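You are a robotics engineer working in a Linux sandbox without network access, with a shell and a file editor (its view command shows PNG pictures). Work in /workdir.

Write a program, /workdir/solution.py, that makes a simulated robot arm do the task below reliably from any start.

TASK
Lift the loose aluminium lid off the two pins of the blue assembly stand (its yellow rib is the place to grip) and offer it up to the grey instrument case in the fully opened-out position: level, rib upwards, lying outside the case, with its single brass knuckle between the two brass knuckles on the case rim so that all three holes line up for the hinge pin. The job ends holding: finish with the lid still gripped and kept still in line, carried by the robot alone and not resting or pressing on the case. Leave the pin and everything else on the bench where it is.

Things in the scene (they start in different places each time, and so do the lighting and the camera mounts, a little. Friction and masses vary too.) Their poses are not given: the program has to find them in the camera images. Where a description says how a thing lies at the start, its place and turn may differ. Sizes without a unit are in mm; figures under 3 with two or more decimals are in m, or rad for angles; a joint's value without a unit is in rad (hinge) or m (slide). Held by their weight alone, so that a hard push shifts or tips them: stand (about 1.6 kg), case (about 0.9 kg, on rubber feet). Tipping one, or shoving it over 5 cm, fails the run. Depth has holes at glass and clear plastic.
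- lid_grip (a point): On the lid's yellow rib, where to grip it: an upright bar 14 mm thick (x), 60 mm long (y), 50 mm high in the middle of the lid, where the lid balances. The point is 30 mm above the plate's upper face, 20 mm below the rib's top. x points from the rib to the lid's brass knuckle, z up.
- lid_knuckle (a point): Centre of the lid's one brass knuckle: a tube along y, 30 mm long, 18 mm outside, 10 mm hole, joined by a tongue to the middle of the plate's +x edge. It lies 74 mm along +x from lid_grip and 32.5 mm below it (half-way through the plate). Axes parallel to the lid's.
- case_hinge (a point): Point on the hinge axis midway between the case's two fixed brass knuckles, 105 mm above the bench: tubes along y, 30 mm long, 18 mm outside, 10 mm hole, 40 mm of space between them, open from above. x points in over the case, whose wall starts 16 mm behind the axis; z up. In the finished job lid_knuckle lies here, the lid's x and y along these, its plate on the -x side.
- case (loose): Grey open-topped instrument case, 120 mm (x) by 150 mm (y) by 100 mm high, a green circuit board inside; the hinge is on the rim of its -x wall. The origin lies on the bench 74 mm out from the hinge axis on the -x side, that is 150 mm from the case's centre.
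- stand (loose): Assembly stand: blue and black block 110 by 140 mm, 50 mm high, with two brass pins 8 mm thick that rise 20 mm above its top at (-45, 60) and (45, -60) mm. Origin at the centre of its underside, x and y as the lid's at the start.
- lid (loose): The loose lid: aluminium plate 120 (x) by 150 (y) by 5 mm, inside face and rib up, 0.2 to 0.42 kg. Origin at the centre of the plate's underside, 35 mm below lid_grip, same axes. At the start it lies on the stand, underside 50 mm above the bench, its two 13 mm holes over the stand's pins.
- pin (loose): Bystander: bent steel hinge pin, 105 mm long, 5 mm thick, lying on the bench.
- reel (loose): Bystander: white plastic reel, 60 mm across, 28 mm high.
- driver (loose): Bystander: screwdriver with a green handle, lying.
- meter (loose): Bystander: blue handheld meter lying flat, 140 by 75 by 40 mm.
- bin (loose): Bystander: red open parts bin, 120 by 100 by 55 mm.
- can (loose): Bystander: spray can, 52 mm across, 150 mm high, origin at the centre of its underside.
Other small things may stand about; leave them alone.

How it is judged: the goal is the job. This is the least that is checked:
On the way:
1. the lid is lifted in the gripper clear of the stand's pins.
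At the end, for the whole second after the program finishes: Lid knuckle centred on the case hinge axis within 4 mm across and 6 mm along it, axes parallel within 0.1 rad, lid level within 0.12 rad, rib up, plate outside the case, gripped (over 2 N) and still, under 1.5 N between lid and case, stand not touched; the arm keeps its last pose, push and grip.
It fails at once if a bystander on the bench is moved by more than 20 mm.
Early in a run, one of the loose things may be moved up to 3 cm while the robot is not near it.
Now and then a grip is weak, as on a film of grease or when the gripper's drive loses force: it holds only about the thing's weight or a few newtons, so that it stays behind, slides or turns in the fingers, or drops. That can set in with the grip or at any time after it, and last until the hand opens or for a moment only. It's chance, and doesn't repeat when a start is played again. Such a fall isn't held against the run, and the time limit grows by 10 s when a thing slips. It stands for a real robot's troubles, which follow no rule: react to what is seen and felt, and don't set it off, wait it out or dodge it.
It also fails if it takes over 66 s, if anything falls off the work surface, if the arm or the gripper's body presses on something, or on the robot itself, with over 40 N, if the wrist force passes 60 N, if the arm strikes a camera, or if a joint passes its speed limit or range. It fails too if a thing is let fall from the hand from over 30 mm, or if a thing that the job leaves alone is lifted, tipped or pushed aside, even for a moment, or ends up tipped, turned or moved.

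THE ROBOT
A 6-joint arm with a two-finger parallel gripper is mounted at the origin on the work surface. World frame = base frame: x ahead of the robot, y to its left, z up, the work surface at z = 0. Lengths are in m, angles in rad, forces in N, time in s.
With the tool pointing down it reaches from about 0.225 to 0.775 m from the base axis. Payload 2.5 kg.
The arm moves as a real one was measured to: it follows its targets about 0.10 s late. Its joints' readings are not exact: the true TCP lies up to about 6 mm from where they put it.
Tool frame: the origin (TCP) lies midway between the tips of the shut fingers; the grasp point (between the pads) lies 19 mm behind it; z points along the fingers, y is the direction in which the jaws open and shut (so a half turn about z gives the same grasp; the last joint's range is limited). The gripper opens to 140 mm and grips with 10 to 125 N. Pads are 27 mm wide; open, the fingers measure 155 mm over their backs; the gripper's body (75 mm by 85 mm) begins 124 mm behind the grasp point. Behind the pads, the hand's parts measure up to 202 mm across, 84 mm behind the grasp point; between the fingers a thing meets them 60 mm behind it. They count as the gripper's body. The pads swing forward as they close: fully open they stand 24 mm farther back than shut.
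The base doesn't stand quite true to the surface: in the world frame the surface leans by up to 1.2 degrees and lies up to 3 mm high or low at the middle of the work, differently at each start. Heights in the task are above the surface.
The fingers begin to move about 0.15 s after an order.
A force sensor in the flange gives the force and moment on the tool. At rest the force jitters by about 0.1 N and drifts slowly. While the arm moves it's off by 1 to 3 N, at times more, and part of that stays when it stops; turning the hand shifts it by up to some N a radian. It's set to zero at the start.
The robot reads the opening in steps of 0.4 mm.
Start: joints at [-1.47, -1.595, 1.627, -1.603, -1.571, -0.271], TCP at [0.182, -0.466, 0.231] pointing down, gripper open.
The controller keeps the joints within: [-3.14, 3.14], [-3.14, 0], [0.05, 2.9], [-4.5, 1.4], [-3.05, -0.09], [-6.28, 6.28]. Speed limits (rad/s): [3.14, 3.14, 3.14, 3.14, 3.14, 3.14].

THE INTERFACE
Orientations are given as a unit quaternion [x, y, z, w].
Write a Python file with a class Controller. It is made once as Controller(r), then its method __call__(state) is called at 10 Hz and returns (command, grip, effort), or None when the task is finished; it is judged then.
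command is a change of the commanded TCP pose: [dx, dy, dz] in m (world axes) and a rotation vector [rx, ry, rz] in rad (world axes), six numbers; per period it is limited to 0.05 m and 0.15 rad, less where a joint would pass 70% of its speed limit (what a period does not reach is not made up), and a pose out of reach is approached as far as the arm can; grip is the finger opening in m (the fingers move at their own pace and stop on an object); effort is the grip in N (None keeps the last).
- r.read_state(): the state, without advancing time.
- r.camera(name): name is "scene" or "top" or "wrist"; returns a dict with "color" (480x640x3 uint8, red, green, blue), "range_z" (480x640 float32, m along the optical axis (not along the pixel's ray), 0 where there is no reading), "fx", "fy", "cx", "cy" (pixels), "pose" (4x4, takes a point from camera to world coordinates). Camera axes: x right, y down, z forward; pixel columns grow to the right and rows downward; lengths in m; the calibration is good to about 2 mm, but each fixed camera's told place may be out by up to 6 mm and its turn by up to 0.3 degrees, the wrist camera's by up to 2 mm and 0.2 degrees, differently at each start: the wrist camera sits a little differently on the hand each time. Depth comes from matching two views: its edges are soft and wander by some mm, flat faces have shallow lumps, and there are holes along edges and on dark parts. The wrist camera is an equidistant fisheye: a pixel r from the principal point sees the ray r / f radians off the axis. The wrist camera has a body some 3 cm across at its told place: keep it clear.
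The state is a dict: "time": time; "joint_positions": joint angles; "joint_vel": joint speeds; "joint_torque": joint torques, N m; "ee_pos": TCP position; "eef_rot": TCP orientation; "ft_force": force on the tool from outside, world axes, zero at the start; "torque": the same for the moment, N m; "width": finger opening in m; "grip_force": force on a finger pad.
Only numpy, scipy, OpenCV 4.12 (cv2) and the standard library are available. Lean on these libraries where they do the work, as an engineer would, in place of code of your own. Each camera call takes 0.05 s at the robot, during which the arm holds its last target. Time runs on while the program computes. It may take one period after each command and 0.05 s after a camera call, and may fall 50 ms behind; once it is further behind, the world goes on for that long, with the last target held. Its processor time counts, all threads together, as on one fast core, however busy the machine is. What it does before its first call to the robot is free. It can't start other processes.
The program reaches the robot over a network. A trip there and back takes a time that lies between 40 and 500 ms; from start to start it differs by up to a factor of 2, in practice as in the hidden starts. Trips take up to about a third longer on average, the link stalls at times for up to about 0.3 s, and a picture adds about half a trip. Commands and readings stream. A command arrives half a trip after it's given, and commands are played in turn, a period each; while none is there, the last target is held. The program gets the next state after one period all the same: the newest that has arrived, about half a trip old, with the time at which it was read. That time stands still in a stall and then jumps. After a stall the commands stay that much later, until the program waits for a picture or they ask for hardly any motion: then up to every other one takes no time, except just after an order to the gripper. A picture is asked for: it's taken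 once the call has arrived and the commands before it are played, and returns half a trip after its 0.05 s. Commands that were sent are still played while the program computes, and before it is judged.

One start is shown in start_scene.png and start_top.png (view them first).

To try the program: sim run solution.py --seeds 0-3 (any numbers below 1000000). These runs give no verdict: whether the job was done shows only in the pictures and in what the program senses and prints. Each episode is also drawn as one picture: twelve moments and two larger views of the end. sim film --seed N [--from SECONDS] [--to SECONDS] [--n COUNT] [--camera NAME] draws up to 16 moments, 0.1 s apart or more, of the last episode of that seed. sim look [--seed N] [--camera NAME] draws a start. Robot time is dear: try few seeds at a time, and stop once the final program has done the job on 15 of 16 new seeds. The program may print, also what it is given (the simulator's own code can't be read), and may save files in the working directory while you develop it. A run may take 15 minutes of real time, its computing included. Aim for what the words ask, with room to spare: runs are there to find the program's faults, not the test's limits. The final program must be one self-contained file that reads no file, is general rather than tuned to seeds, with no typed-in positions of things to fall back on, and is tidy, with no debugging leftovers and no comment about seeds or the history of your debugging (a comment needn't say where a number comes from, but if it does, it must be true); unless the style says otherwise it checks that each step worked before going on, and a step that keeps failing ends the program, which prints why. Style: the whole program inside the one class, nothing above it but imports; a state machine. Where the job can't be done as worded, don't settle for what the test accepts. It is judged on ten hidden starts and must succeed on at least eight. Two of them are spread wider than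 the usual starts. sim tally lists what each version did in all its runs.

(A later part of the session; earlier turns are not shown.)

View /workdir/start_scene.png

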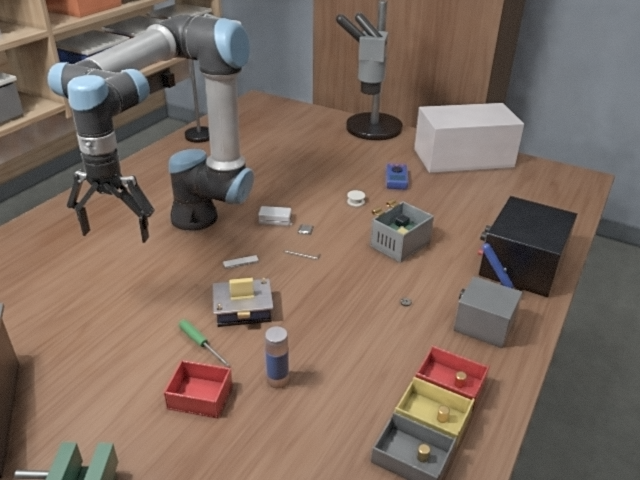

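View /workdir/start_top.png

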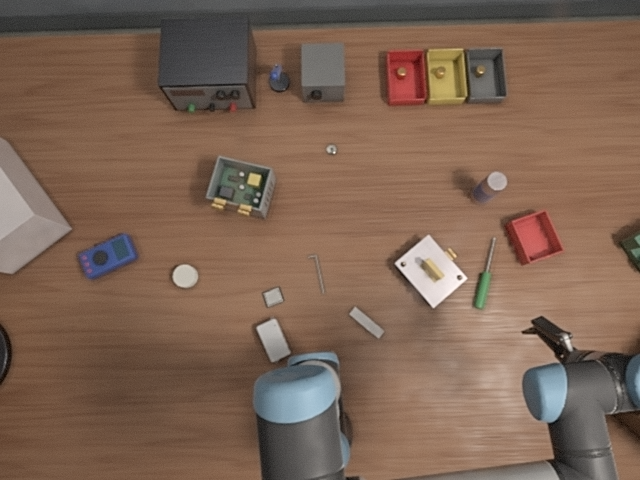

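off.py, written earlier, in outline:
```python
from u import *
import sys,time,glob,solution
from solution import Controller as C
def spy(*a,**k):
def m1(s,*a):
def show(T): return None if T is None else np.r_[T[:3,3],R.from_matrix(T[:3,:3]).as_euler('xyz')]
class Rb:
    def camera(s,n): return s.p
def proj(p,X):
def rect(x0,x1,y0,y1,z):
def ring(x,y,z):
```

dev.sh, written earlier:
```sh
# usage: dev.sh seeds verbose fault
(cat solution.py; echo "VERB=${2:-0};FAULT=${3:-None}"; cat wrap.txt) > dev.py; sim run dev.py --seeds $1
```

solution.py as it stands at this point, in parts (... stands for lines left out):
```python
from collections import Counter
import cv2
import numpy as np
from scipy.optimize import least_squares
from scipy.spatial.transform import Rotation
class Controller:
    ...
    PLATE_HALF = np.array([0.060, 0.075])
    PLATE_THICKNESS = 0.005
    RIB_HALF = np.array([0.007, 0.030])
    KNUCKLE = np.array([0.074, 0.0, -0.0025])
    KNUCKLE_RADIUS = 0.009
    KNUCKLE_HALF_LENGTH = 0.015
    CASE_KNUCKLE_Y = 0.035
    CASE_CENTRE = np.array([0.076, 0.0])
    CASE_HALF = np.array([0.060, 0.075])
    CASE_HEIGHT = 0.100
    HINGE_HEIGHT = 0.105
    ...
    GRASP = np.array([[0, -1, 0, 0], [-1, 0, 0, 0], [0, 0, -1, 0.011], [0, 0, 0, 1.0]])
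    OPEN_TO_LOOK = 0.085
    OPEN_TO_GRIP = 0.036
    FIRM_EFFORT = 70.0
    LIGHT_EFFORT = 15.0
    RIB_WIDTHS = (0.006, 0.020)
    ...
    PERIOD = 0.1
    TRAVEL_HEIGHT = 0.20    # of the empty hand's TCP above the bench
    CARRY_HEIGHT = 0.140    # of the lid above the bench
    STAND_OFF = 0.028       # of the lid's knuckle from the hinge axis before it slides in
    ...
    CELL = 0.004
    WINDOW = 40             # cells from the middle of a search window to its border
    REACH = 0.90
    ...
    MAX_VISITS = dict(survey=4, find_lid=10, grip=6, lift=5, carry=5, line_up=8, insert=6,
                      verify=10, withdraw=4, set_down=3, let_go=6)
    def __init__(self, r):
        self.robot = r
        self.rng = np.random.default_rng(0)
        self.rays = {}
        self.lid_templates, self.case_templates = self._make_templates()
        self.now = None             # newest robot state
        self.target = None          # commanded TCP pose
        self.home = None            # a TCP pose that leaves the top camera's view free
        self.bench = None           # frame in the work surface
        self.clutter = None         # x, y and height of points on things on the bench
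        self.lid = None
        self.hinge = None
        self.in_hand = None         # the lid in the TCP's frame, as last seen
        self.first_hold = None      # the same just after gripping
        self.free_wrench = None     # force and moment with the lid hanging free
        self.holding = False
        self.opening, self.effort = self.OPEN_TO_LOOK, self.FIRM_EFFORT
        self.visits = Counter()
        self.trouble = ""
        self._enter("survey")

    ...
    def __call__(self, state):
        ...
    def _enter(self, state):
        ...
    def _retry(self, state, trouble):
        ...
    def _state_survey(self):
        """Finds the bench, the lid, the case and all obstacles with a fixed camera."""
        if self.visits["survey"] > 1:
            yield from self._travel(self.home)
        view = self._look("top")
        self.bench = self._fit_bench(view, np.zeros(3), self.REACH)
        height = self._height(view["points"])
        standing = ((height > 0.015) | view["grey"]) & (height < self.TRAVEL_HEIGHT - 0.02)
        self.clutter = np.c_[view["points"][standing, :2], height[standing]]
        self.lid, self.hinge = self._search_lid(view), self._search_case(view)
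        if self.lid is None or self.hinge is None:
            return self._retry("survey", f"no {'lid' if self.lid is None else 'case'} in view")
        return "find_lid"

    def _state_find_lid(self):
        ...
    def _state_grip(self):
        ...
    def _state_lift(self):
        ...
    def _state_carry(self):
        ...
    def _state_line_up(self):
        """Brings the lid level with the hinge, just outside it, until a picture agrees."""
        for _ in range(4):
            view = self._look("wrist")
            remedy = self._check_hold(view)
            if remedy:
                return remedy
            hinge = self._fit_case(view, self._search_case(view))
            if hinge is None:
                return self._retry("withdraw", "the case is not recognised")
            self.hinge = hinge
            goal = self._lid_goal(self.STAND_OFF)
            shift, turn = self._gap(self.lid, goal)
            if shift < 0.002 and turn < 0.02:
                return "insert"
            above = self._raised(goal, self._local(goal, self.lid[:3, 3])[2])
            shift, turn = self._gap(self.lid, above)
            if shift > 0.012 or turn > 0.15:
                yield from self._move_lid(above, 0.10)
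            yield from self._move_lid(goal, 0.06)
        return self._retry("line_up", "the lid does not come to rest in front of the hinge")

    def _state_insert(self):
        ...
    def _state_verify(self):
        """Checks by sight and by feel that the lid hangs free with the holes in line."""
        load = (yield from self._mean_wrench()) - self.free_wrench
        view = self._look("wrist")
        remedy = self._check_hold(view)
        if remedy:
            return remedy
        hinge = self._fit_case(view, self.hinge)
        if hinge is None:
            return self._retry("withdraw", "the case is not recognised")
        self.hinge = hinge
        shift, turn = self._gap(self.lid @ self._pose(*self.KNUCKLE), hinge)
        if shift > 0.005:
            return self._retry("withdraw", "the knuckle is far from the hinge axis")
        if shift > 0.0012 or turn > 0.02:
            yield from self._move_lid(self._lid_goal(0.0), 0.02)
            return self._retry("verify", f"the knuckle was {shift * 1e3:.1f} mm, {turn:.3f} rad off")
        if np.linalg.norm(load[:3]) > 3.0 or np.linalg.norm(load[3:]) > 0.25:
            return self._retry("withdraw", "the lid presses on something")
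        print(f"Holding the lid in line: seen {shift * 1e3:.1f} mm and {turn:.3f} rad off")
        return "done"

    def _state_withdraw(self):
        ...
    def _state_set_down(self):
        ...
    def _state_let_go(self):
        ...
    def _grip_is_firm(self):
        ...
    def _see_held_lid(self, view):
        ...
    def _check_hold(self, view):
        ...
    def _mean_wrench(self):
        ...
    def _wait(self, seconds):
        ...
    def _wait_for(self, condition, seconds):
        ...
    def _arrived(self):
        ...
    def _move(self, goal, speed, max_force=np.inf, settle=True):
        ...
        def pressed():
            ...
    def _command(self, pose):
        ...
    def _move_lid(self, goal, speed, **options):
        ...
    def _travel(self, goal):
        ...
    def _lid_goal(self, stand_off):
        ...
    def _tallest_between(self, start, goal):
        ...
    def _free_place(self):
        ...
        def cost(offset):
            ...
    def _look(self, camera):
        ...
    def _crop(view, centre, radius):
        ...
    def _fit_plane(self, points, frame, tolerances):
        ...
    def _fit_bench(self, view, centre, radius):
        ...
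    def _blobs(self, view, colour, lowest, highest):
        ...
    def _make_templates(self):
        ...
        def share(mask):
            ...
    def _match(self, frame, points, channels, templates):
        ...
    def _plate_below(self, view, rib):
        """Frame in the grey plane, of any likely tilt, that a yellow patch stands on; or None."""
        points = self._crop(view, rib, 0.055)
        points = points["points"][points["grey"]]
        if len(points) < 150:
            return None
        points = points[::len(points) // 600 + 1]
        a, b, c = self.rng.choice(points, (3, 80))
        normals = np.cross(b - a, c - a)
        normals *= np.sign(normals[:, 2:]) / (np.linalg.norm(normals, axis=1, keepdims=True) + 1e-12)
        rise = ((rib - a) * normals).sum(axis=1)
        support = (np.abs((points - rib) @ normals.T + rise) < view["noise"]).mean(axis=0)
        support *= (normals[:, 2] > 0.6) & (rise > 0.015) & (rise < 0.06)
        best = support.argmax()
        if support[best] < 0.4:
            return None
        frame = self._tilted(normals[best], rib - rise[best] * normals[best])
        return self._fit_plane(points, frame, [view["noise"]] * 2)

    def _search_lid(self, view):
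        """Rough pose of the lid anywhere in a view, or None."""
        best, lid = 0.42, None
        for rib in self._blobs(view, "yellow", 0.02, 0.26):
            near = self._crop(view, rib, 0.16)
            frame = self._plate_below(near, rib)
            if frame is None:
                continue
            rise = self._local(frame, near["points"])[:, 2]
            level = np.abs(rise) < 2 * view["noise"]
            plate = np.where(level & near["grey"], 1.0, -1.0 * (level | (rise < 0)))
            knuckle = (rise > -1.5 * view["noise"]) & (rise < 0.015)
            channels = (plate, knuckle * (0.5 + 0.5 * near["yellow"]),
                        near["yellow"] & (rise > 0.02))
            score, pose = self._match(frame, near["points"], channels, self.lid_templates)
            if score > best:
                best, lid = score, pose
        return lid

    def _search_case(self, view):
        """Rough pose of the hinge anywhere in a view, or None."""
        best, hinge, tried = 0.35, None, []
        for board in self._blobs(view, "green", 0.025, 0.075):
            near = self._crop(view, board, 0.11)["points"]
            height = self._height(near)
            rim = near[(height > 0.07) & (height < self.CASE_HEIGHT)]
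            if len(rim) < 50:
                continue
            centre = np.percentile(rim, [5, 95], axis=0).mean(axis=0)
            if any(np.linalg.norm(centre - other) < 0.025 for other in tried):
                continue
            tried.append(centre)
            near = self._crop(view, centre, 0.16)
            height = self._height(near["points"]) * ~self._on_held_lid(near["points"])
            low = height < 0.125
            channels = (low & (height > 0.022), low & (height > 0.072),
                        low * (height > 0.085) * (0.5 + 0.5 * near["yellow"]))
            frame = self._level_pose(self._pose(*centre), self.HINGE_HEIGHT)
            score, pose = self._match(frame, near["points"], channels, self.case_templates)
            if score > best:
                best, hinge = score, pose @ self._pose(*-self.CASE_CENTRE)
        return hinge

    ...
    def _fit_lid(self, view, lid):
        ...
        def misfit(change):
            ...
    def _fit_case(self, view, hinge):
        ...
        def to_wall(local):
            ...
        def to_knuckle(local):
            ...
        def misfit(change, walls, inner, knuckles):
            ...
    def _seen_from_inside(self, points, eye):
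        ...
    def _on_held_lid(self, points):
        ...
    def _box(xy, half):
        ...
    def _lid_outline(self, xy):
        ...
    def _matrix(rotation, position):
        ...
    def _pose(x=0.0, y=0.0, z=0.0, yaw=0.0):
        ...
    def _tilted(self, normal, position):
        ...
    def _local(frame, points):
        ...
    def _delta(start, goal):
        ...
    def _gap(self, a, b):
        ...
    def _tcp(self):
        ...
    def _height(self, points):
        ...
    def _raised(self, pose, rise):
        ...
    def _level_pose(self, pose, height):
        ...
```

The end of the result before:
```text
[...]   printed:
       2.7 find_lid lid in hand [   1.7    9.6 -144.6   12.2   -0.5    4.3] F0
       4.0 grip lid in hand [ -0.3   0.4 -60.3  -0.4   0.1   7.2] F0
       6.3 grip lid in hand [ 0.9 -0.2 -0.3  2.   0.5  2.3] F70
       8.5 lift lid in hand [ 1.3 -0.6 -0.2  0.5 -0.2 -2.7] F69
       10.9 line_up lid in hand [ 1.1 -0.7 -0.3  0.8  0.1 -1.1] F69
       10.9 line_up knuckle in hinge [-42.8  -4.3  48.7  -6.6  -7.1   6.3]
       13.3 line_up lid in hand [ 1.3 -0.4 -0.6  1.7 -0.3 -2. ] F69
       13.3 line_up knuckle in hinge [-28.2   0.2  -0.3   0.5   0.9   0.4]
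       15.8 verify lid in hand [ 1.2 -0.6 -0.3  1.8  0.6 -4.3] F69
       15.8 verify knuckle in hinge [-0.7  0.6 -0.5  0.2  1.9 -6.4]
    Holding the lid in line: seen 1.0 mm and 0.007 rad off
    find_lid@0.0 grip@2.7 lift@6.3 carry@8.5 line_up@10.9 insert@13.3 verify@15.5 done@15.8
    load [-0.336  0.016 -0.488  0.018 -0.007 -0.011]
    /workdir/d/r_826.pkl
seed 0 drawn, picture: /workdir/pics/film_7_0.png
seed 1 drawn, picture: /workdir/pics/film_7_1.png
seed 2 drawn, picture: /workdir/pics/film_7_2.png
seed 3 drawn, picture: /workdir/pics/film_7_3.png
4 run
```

```bash
cd /workdir; cat > ends.py <<'E'
from off import *
ims=[]
for n in sys.argv[1:]:
    log,pics=pickle.load(open(f'd/r_{n}.pkl','rb'));p=pics[-1]
    ims.append(overlay(p,p['lid'],p['hinge'],4)[520:1400,700:1160])
while len(ims)%4:ims.append(ims[0]*0)
cv2.imwrite('m.png',np.vstack([np.hstack(ims[i:i+4]) for i in range(0,len(ims),4)]))
E
python3 ends.py 7477 8115 2823 826
```

View /workdir/m.png

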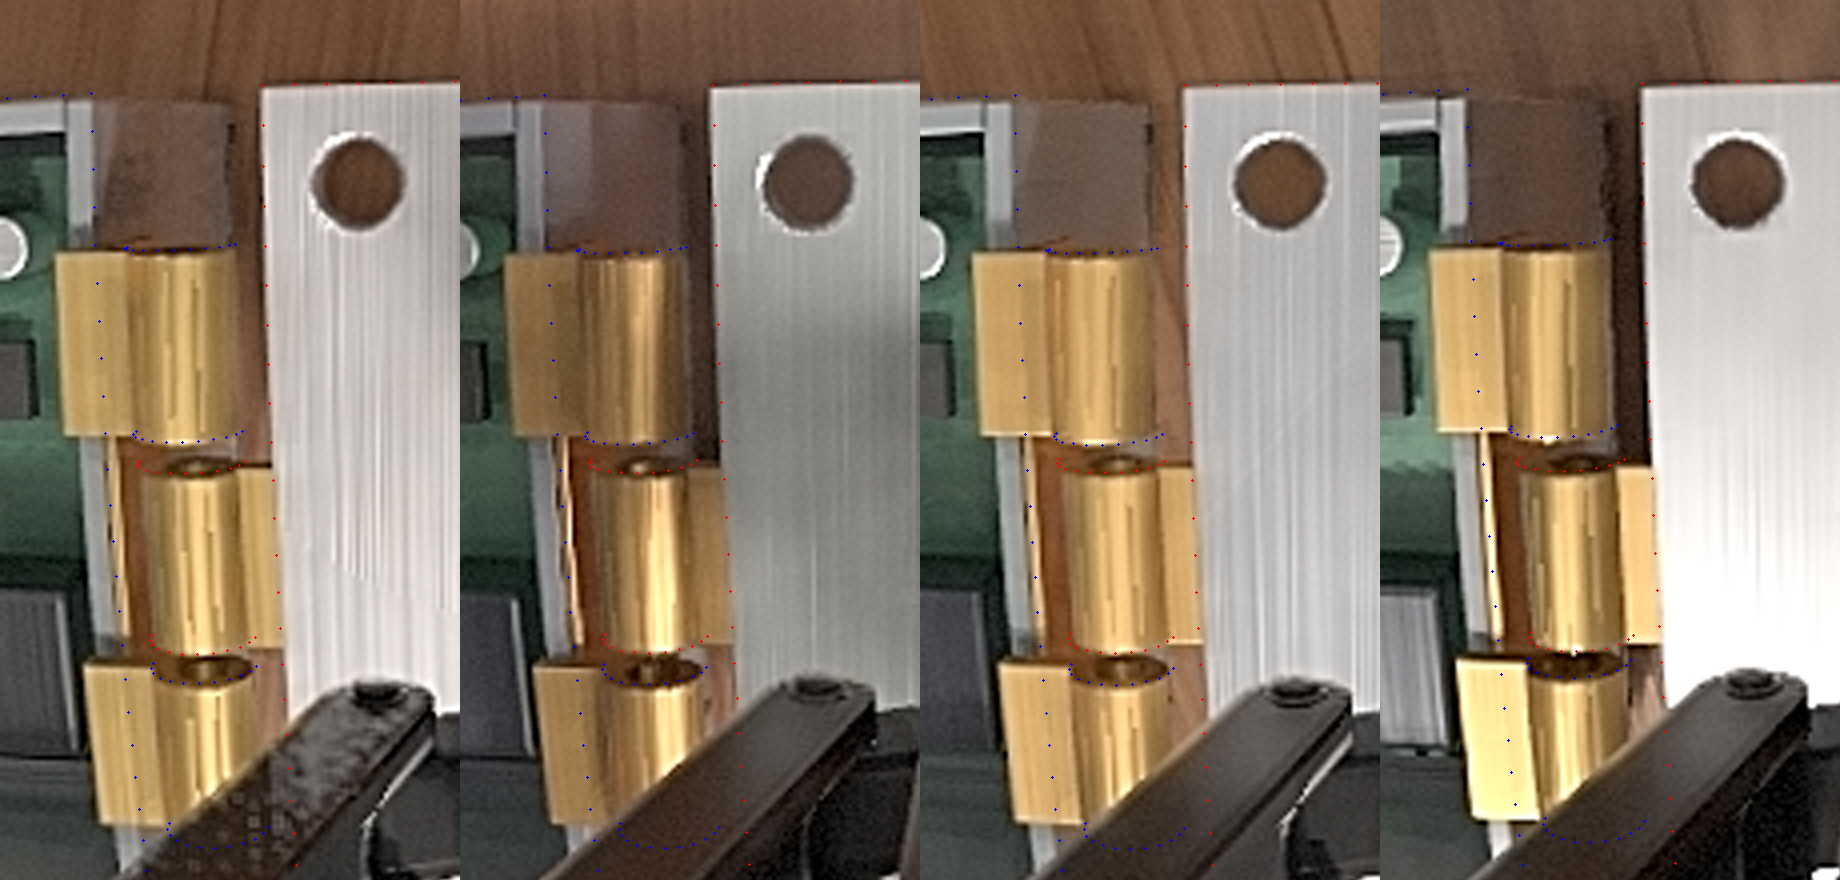

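```bash
cd /workdir; bash dev.sh 4 1 "('insert',16,3,0.02)"; bash dev.sh 5 1 "('carry',9,3,0.02)"; bash dev.sh 6 1 "('lift',12,3,0.02)"
```

```text
seed 4: ran (27.56 s, 1.88 s of it while the program computed)
  peaks (forces smoothed over 0.04 s; joint_speed as a share of its limit): {'wrist_N': 2.43, 'joint_speed': 0.54}
  printed:
       3.8 find_lid lid in hand None F0
    3.8 s, find_lid: no lid with its rib up below the hand; next: survey
       11.2 find_lid lid in hand None F0
    11.2 s, find_lid: no lid with its rib up below the hand; next: survey
       18.6 find_lid lid in hand None F0
    18.6 s, find_lid: no lid with its rib up below the hand; next: survey
       25.9 find_lid lid in hand None F0
    25.9 s, find_lid: no lid with its rib up below the hand; next: survey
    Giving up, 'survey' was tried 4 times: no lid with its rib up below the hand
    find_lid@0.0 survey@3.8 find_lid@7.3 survey@11.2 find_lid@14.7 survey@18.6 find_lid@22.1 survey@25.9
    /workdir/d/r_5003.pkl
seed 4 drawn, picture: /workdir/pics/film_8_4.png
1 run
seed 5: ran (31.42 s, 1.13 s of it while the program computed)
  peaks (forces smoothed over 0.04 s; joint_speed as a share of its limit): {'wrist_N': 4.78, 'joint_speed': 0.41}
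  printed:
       2.0 find_lid lid in hand [   0.8    3.6 -143.7    6.9    3.1   35.2] F0
       3.4 grip lid in hand [  0.4  -0.3 -59.9  -0.9   0.4   0.6] F0
       5.9 grip lid in hand [ 0.6 -0.3  0.   2.   1.3 -4.8] F70
       8.0 lift lid in hand [ 0.8 -0.3  0.2  1.3  1.  -4.9] F70
    10.0 s, carry: the lid has left the fingers; next: let_go
       12.3 find_lid lid in hand [   5.7  -60.9 -191.4    3.5  -39.9    6.1] F0
    12.3 s, find_lid: the lid is not where it was expected; next: find_lid
       13.5 find_lid lid in hand [  -1.6   -0.4 -191.1    4.   -39.5    4. ] F0
       15.2 grip lid in hand [  1.3  -0.  -59.7  -0.9  -0.3  -5.5] F0
       17.5 grip lid in hand [-0.1 -0.   0.1  2.5  1.8  6.8] F70
       20.3 lift lid in hand [ 0.5 -0.1  0.3  1.4  0.9  1. ] F69
       22.9 line_up lid in hand [ 0.5 -0.1  0.1  1.6  1.2 -1.2] F69
       22.9 line_up knuckle in hinge None
    22.9 s, line_up: the case is not recognised; next: withdraw
       23.9 line_up lid in hand [ 0.3 -0.2  0.   1.4  1.  -0.9] F69
       23.9 line_up knuckle in hinge [ -2.2  -2.1  48.7  -0.5   0.3 -18. ]
       26.4 line_up lid in hand [ 0.7 -0.2 -0.2  1.6  0.8 -2.6] F69
       26.4 line_up knuckle in hinge [-27.7  -1.    0.1  -0.3   0.5  -0.1]
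       28.8 verify lid in hand [ 0.5 -0.3  0.   0.9  0.9 -1.2] F69
       28.8 verify knuckle in hinge [-1.   0.5 -0.5 -1.   0.9 -3.4]
    29.5 s, verify: the knuckle was 1.3 mm, 0.004 rad off; next: verify
       29.8 verify lid in hand [ 0.5 -0.2  0.   1.4  1.4  0.7] F69
       29.8 verify knuckle in hinge [-0.3  0.  -0.3  0.   1.1  3.2]
    Holding the lid in line: seen 0.4 mm and 0.003 rad off
    find_lid@0.0 grip@2.0 lift@5.9 carry@8.0 let_go@10.0 find_lid@11.2 find_lid@12.3 grip@13.5 lift@17.5 carry@20.3 line_up@22.9 withdraw@22.9 line_up@23.9 insert@26.4 verify@28.5 verify@29.5 done@29.8
    load [-1.071 -0.023 -0.41  -0.011  0.075  0.016]
    /workdir/d/r_7065.pkl
seed 5 drawn, picture: /workdir/pics/film_9_5.png
1 run
seed 6: ran (27.71 s, 1.02 s of it while the program computed)
  peaks (forces smoothed over 0.04 s; joint_speed as a share of its limit): {'wrist_N': 5.55, 'joint_speed': 0.47}
  printed:
       3.9 find_lid lid in hand [  -1.9   -0.4 -135.3    6.6    9.7   11. ] F0
       5.3 grip lid in hand [ -0.3  -0.2 -60.1   0.2  -0.1   3.5] F0
       7.7 grip lid in hand [ 0.7  0.1 -0.3  0.8  1.6  2.6] F71
       9.8 lift lid in hand None F0
       9.8 lift lid in hand [  3.9  -0.2 -86.4   0.7   0.6  -3.7] F0
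    9.8 s, lift: the lid is not seen in the fingers; next: let_go
       12.0 find_lid lid in hand [   0.6    0.7 -135.4    6.5   10.3    1.4] F0
       13.4 grip lid in hand [ -0.4  -0.1 -60.1  -0.3  -1.4   3.9] F0
       16.0 grip lid in hand [ 0.3 -0.9 -0.3  1.5  0.3  3.4] F70
       18.2 lift lid in hand [ 0.5 -0.9 -0.2  1.2  0.5  4.1] F69
       21.2 line_up lid in hand [ 0.6 -1.2 -0.3  1.  -0.2  3. ] F69
       21.2 line_up knuckle in hinge [-44.6  -5.   42.  -12.5  -6.9  -9.7]
       23.6 line_up lid in hand [ 0.6 -0.7 -0.3  0.8 -0.4  0.6] F69
       23.6 line_up knuckle in hinge [-28.3   1.3  -0.4  -0.    0.7  -7. ]
       26.0 verify lid in hand [ 0.5 -0.7 -0.2  1.1 -0.   3. ] F69
       26.0 verify knuckle in hinge [-0.5  0.1 -0.2  1.   0.8  7.4]
    Holding the lid in line: seen 0.5 mm and 0.007 rad off
    find_lid@0.0 grip@3.9 lift@7.7 let_go@9.8 find_lid@11.4 grip@12.0 lift@16.0 carry@18.2 line_up@21.2 insert@23.6 verify@25.7 done@26.0
    load [-0.074  0.326 -0.575 -0.001 -0.016 -0.011]
    /workdir/d/r_1882.pkl
seed 6 drawn, picture: /workdir/pics/film_10_6.png
1 run
```

```bash
cd /workdir; cat > dg.py <<'E'
from off import *
r=Rb();c=C(r);ims=[]
for a in sys.argv[1:]:
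    n,i=a.split(':');log,pics=pickle.load(open(f'd/r_{n}.pkl','rb'))
    r.p=pics[0];v=c._look('top');c.holding=False;c.bench=c._fit_bench(v,np.zeros(3),.9);print('top',show(c._search_lid(v)),show(c._search_case(v)))
    p=r.p=pics[int(i)];v=c._look('wrist');print(p['state'],c._blobs(v,'yellow',.02,.26));c.lid=c._fit_lid(v,c._search_lid(v));h=None
    if p['state'] in('line_up','verify'):c.holding=True;h=c._fit_case(v,c._search_case(v))
    m=np.zeros((480,640,3),'u1');m[p['range_z']>0]=np.c_[v['grey'],v['green'],v['yellow']]*255
    ims.append(np.hstack([overlay(p,c.lid,h,1),m,hm(p,1)]))
cv2.imwrite('m.png',np.vstack(ims))
E
python3 dg.py 5003:1 7065:10 7065:6
```

View /workdir/m.png

```text
      match 0.79 [ 0.5627  0.1774  0.0468  0.0006  0.0061 -0.733 ]
      match 0.37 [ 0.6302 -0.1657  0.0401 -0.0638 -0.046  -2.8284]
      match 0.12 [ 0.575  -0.1528  0.0476 -0.5     0.1609 -1.0842]
      match 0.18 [ 0.5984 -0.1337  0.0448  0.2326 -0.3845  1.4216]
      match 0.35 [ 0.6017  0.1502  0.0421 -0.0618 -0.3697  2.7339]
      match 0.58 [ 0.6133 -0.1446  0.0976 -0.0066  0.0128 -0.2095]
top [ 0.5627  0.1774  0.0468  0.0006  0.0061 -0.733 ] [ 0.5389 -0.1288  0.0986 -0.0066  0.0128 -0.2095]
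find_lid [array([0.5602, 0.1767, 0.0781]), array([ 0.651 , -0.183 ,  0.0603]), array([ 0.5754, -0.1085,  0.0996]), array([0.6155, 0.136 , 0.0512]), array([0.5589, 0.1039, 0.0617]), array([0.5623, 0.2521, 0.0623])]
      match 0.21 [ 0.676   0.1741  0.0548  0.2724 -0.2997  1.4055]
      match 0.78 [ 0.401  -0.2676  0.0538  0.0153  0.0114 -0.1048]
      match 0.31 [ 0.7017  0.1686  0.053   0.1386 -0.0752  0.8335]
      match 0.39 [ 0.4407 -0.2694  0.0453 -0.1083  0.5488 -0.1487]
      match 0.60 [ 0.7046  0.1917  0.1113  0.0164  0.0063 -0.3141]
top [ 0.401  -0.2676  0.0538  0.0153  0.0114 -0.1048] [ 0.6323  0.2152  0.1118  0.0164  0.0063 -0.3141]
line_up [array([0.5322, 0.237 , 0.2003]), array([0.6045, 0.2174, 0.1321]), array([0.6842, 0.1721, 0.0642])]
      match 0.53 [ 0.5365  0.2465  0.1544  0.0187  0.0069 -0.314 ]
      fit [-1.1017 -0.9435 -2.2664  1.4142] 11148 med 0.0017 bad 0.030 6
      match 0.66 [ 0.6771  0.2038  0.1115  0.0164  0.0063 -0.3141]
      fit [-5.5434 -0.0957  1.7012 15.2132  4.5162] 2851 med 0.0006 bad 0.000 8
      match 0.20 [ 0.6786  0.177   0.0551  0.3172 -0.2933  1.3184]
      match 0.78 [ 0.4019 -0.2672  0.0538  0.0153  0.0113 -0.1045]
      match 0.30 [ 0.7016  0.1651  0.0554  0.0402 -0.0013  0.8368]
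      match 0.37 [ 0.4523 -0.2784  0.0418 -0.0718  0.5429 -0.4276]
      match 0.60 [ 0.7046  0.1917  0.1113  0.0164  0.0063 -0.3141]
top [ 0.4019 -0.2672  0.0538  0.0153  0.0113 -0.1045] [ 0.6323  0.2152  0.1118  0.0164  0.0063 -0.3141]
find_lid [array([ 0.4528, -0.1089,  0.0456]), array([ 0.3637, -0.2027,  0.0519]), array([ 0.4437, -0.3289,  0.0489])]
      match 0.66 [ 0.4547 -0.1041 -0.0007  0.0213 -0.0332 -0.2098]
      match 0.49 [ 0.4035 -0.2515  0.0385  0.0115  0.0096 -0.0005]
      match 0.49 [ 0.4035 -0.2801  0.0378  0.0343  0.0079  0.0002]
      fit [-1.2163 -3.2244 42.7298  0.8044] 6234 med 0.0027 bad 0.051 6
```

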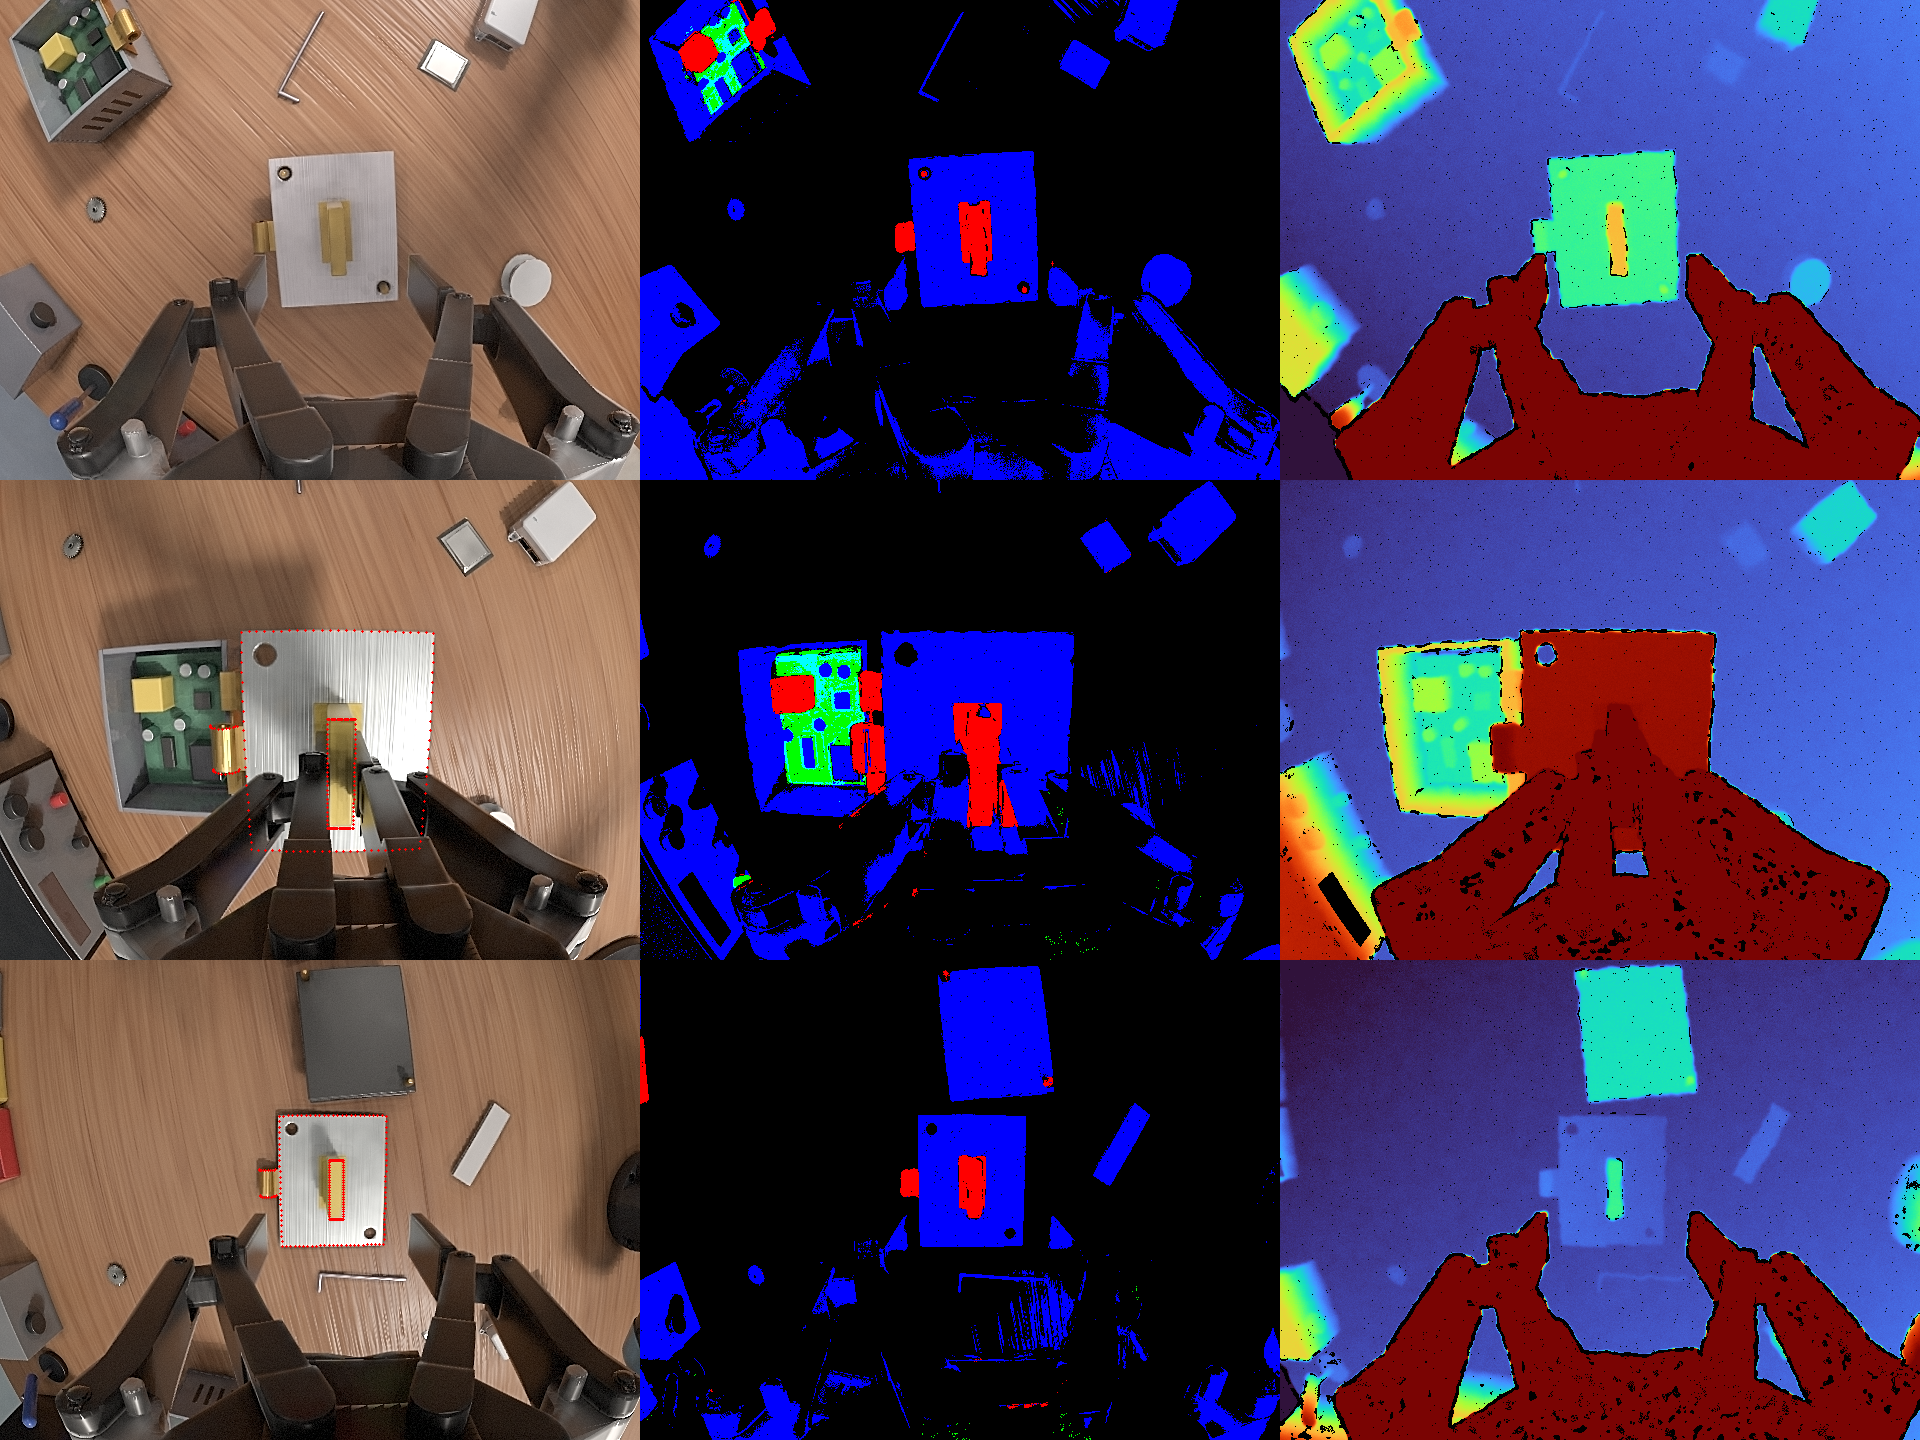

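```bash
cd /workdir; cat > ed.py <<'E'
s=open('solution.py').read()
def rep(a,b):
    global s
    assert s.count(a)==1,a
    s=s.replace(a,b);open('solution.py','w').write(s)
E
python3 - <<'E'
from ed import rep
rep('''        points = self._crop(view, rib, 0.055)
        points = points["points"][points["grey"]]
''','''        near = self._crop(view, rib, 0.055)
        points = near["points"][near["grey"] & (near["points"][:, 2] < rib[2])]
''')
rep("(rise > 0.015) & (rise < 0.06)","(rise > 0.01) & (rise < 0.06)")
rep('''            if score > best:
                best, lid''','''            if score > best and self._gap(pose, frame)[0] < 0.025:
                best, lid''')
rep('''            hinge = self._fit_case(view, self._search_case(view))
            if hinge is None:
''','''            rough = self._search_case(view)
            if rough is not None:
                self.hinge = rough
            hinge = self._fit_case(view, self.hinge)
            if hinge is None:
''')
rep('''        if hinge is None:
            return None
        self.bench''','''        self.bench''')
w=open('wrap.txt').read()
w=w.replace("s.fired+=1;o=(o[0],FAULT[3],o[2])","""s.fired+=1
                if FAULT[3]:o=(o[0],FAULT[3],o[2])
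                else:s.first_hold=s.first_hold@s._pose(z=.008)""")
open('wrap.txt','w').write(w)
E
bash dev.sh 4 1 "('insert',16,3,0.02)"; bash dev.sh 7 1 "('insert',9,1,0)"
```

```text
seed 4: ran (58.63 s, 2.54 s of it while the program computed)
  peaks (forces smoothed over 0.04 s; joint_speed as a share of its limit): {'wrist_N': 4.69, 'joint_speed': 0.54}
  printed:
       3.8 find_lid lid in hand [  -0.6   -2.6 -131.3   -1.4    6.8   63.2] F0
       5.5 grip lid in hand [  0.4  -0.2 -59.9  -0.5   0.2   4.8] F0
       8.1 grip lid in hand [ 1.2 -0.1  0.1  2.   0.8  3.1] F32
    9.4 s, lift: the lid has left the fingers; next: let_go
       11.2 find_lid lid in hand [  -1.     0.6 -131.1   -1.8    6.4    1. ] F0
       12.8 grip lid in hand [  0.5  -0.7 -59.9   0.1   1.7  -1.2] F0
       15.4 grip lid in hand [1.3 0.5 0.  0.6 0.8 1.2] F71
       17.5 lift lid in hand [1.2 0.4 0.1 2.1 0.8 4.2] F71
       20.7 line_up lid in hand [ 1.3  0.2  0.1  1.4 -0.2  0.7] F71
       20.7 line_up knuckle in hinge [-46.1  -0.3  39.5  -7.8  -6.1  -3.6]
       23.1 line_up lid in hand [ 1.2  0.3  0.   1.5 -0.1  1.3] F71
       23.1 line_up knuckle in hinge [-28.4   1.3  -0.7   0.3   1.5  -1.9]
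       25.5 verify lid in hand None F0
       25.5 verify lid in hand [  0.6   0.6 -99.7   2.6 -46.   10.6] F0
    25.5 s, verify: the lid is not seen in the fingers; next: let_go
       28.3 find_lid lid in hand [   0.2    0.8 -181.5   -0.5  -46.8   -3.2] F0
       30.0 grip lid in hand [  0.3  -0.8 -59.6  -0.8  -0.1  -6.8] F0
       32.6 grip lid in hand [0.8 0.1 0.1 0.9 2.  4.4] F70
       35.5 lift lid in hand [ 0.9 -0.4  0.2  0.9  1.2  3.1] F69
       37.2 line_up lid in hand [ 0.7 -0.4 -0.   0.8  1.4  0.5] F69
       37.2 line_up knuckle in hinge [-28.2  -0.6  41.4   0.3   0.7  -2. ]
       39.1 line_up lid in hand [ 1.1 -0.4  0.1  0.5  0.9  1. ] F69
       39.1 line_up knuckle in hinge [-27.7   0.7  -0.2  -0.4   0.5  -1. ]
       41.5 verify lid in hand None F0
       41.5 verify lid in hand [  0.6  -0.5 -99.7   0.4 -45.4   3.6] F0
    41.5 s, verify: the lid is not seen in the fingers; next: let_go
       44.0 find_lid lid in hand [   0.1    0.8 -181.4    0.5  -45.8    3.7] F0
       45.6 grip lid in hand [  0.5  -1.  -59.7  -2.3  -0.5   1.3] F0
       48.2 grip lid in hand [ 0.4 -0.2  0.1  1.8  1.3  9.5] F70
       51.0 lift lid in hand [ 0.9 -0.4  0.1  1.8  1.  -0.3] F69
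       52.9 line_up lid in hand [ 1.4 -0.2  0.1  1.6  0.7 -0.9] F69
       52.9 line_up knuckle in hinge [-27.8  -0.3  41.7   0.3   0.5  -0.8]
       54.6 line_up lid in hand [ 1.2 -0.4  0.1  1.   1.2  2. ] F69
       54.6 line_up knuckle in hinge [-28.4   0.3  -0.4  -0.5   1.4   1.7]
       56.9 verify lid in hand [ 1.2 -0.3  0.1  1.2  0.6 -1. ] F69
       56.9 verify knuckle in hinge [-0.8  0.3 -0.7  0.5  0.2  0.3]
    Holding the lid in line: seen 1.1 mm and 0.001 rad off
    find_lid@0.0 grip@3.8 lift@8.1 let_go@9.4 find_lid@10.6 grip@11.2 lift@15.4 carry@17.5 line_up@20.7 insert@23.1 verify@25.2 let_go@25.5 find_lid@27.2 grip@28.3 lift@32.6 carry@35.5 line_up@37.2 insert@39.1 verify@41.2 let_go@41.5 find_lid@43.2 grip@44.0 lift@48.2 carry@51.0 line_up@52.9 insert@54.6 verify@56.6 done@56.9
    load [-0.486 -0.434 -0.389 -0.021  0.007  0.005]
    /workdir/d/r_5003.pkl
seed 4 drawn, picture: /workdir/pics/film_11_4.png
1 run
seed 7: ran (40.38 s, 1.57 s of it while the program computed)
  peaks (forces smoothed over 0.04 s; joint_speed as a share of its limit): {'wrist_N': 4.36, 'joint_speed': 0.48}
  printed:
       3.0 find_lid lid in hand [  -3.     6.  -139.2    5.4   13.5  -16.5] F0
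       4.8 grip lid in hand [  0.2  -0.5 -59.8   0.2  -0.9   1.7] F0
       7.4 grip lid in hand [ 1.6 -0.3 -0.   1.1  1.4 -5.8] F70
       9.7 lift lid in hand [ 1.4 -0.4 -3.5  0.8  1.3  2.9] F74
       13.3 line_up lid in hand [ 1.7  0.  -3.6  0.2  1.  -1.1] F74
       13.3 line_up knuckle in hinge [-11.4   5.8  43.8  -7.7 -13.  -46.4]
       16.2 line_up lid in hand [ 1.7 -0.2 -3.7  0.6  0.9 -0.7] F74
       16.2 line_up knuckle in hinge [-27.6  -0.8  -0.3   0.1   0.9   7.2]
       18.8 verify lid in hand [ 1.3 -0.3 -3.7  0.6  0.5  2.9] F74
    18.8 s, verify: the lid slid 12 mm, 0.01 rad; next: set_down
       21.0 set_down lid in hand [ 1.6 -0.3 -3.8  1.1  1.   1.4] F74
       25.6 find_lid lid in hand [  -0.9    1.  -181.5    0.3  -47.9   10. ] F0
       27.5 grip lid in hand [  0.9  -0.4 -59.7  -0.7   1.3  -5.5] F0
       30.1 grip lid in hand [ 1.3 -0.2 -0.   0.2  1.2 -0.6] F70
       33.0 lift lid in hand [ 1.7 -0.3  0.2  0.1  0.3 -4.9] F69
       34.1 line_up lid in hand [ 1.4 -0.4  0.   0.3  0.2 -2.1] F69
       34.1 line_up knuckle in hinge [-28.7   0.   38.2   0.2  -0.3   1.8]
       35.9 line_up lid in hand [ 1.5 -0.4 -0.   0.3  0.7 -3.5] F69
       35.9 line_up knuckle in hinge [-28.    0.4  -0.6   0.1   1.2  -3.6]
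       38.5 verify lid in hand [ 1.6 -0.4 -0.1 -0.1 -0.  -4.1] F69
       38.5 verify knuckle in hinge [-0.3 -0.1 -0.5 -0.5 -0.   1.7]
    Holding the lid in line: seen 0.6 mm and 0.002 rad off
    find_lid@0.0 grip@3.0 lift@7.4 carry@9.7 line_up@13.3 insert@16.2 verify@18.4 set_down@18.8 let_go@22.8 find_lid@24.1 grip@25.6 lift@30.1 carry@33.0 line_up@34.1 insert@35.9 verify@38.2 done@38.5
    load [-0.335  0.061 -0.178  0.004  0.013  0.003]
    /workdir/d/r_5316.pkl
seed 7 drawn, picture: /workdir/pics/film_12_7.png
1 run
```

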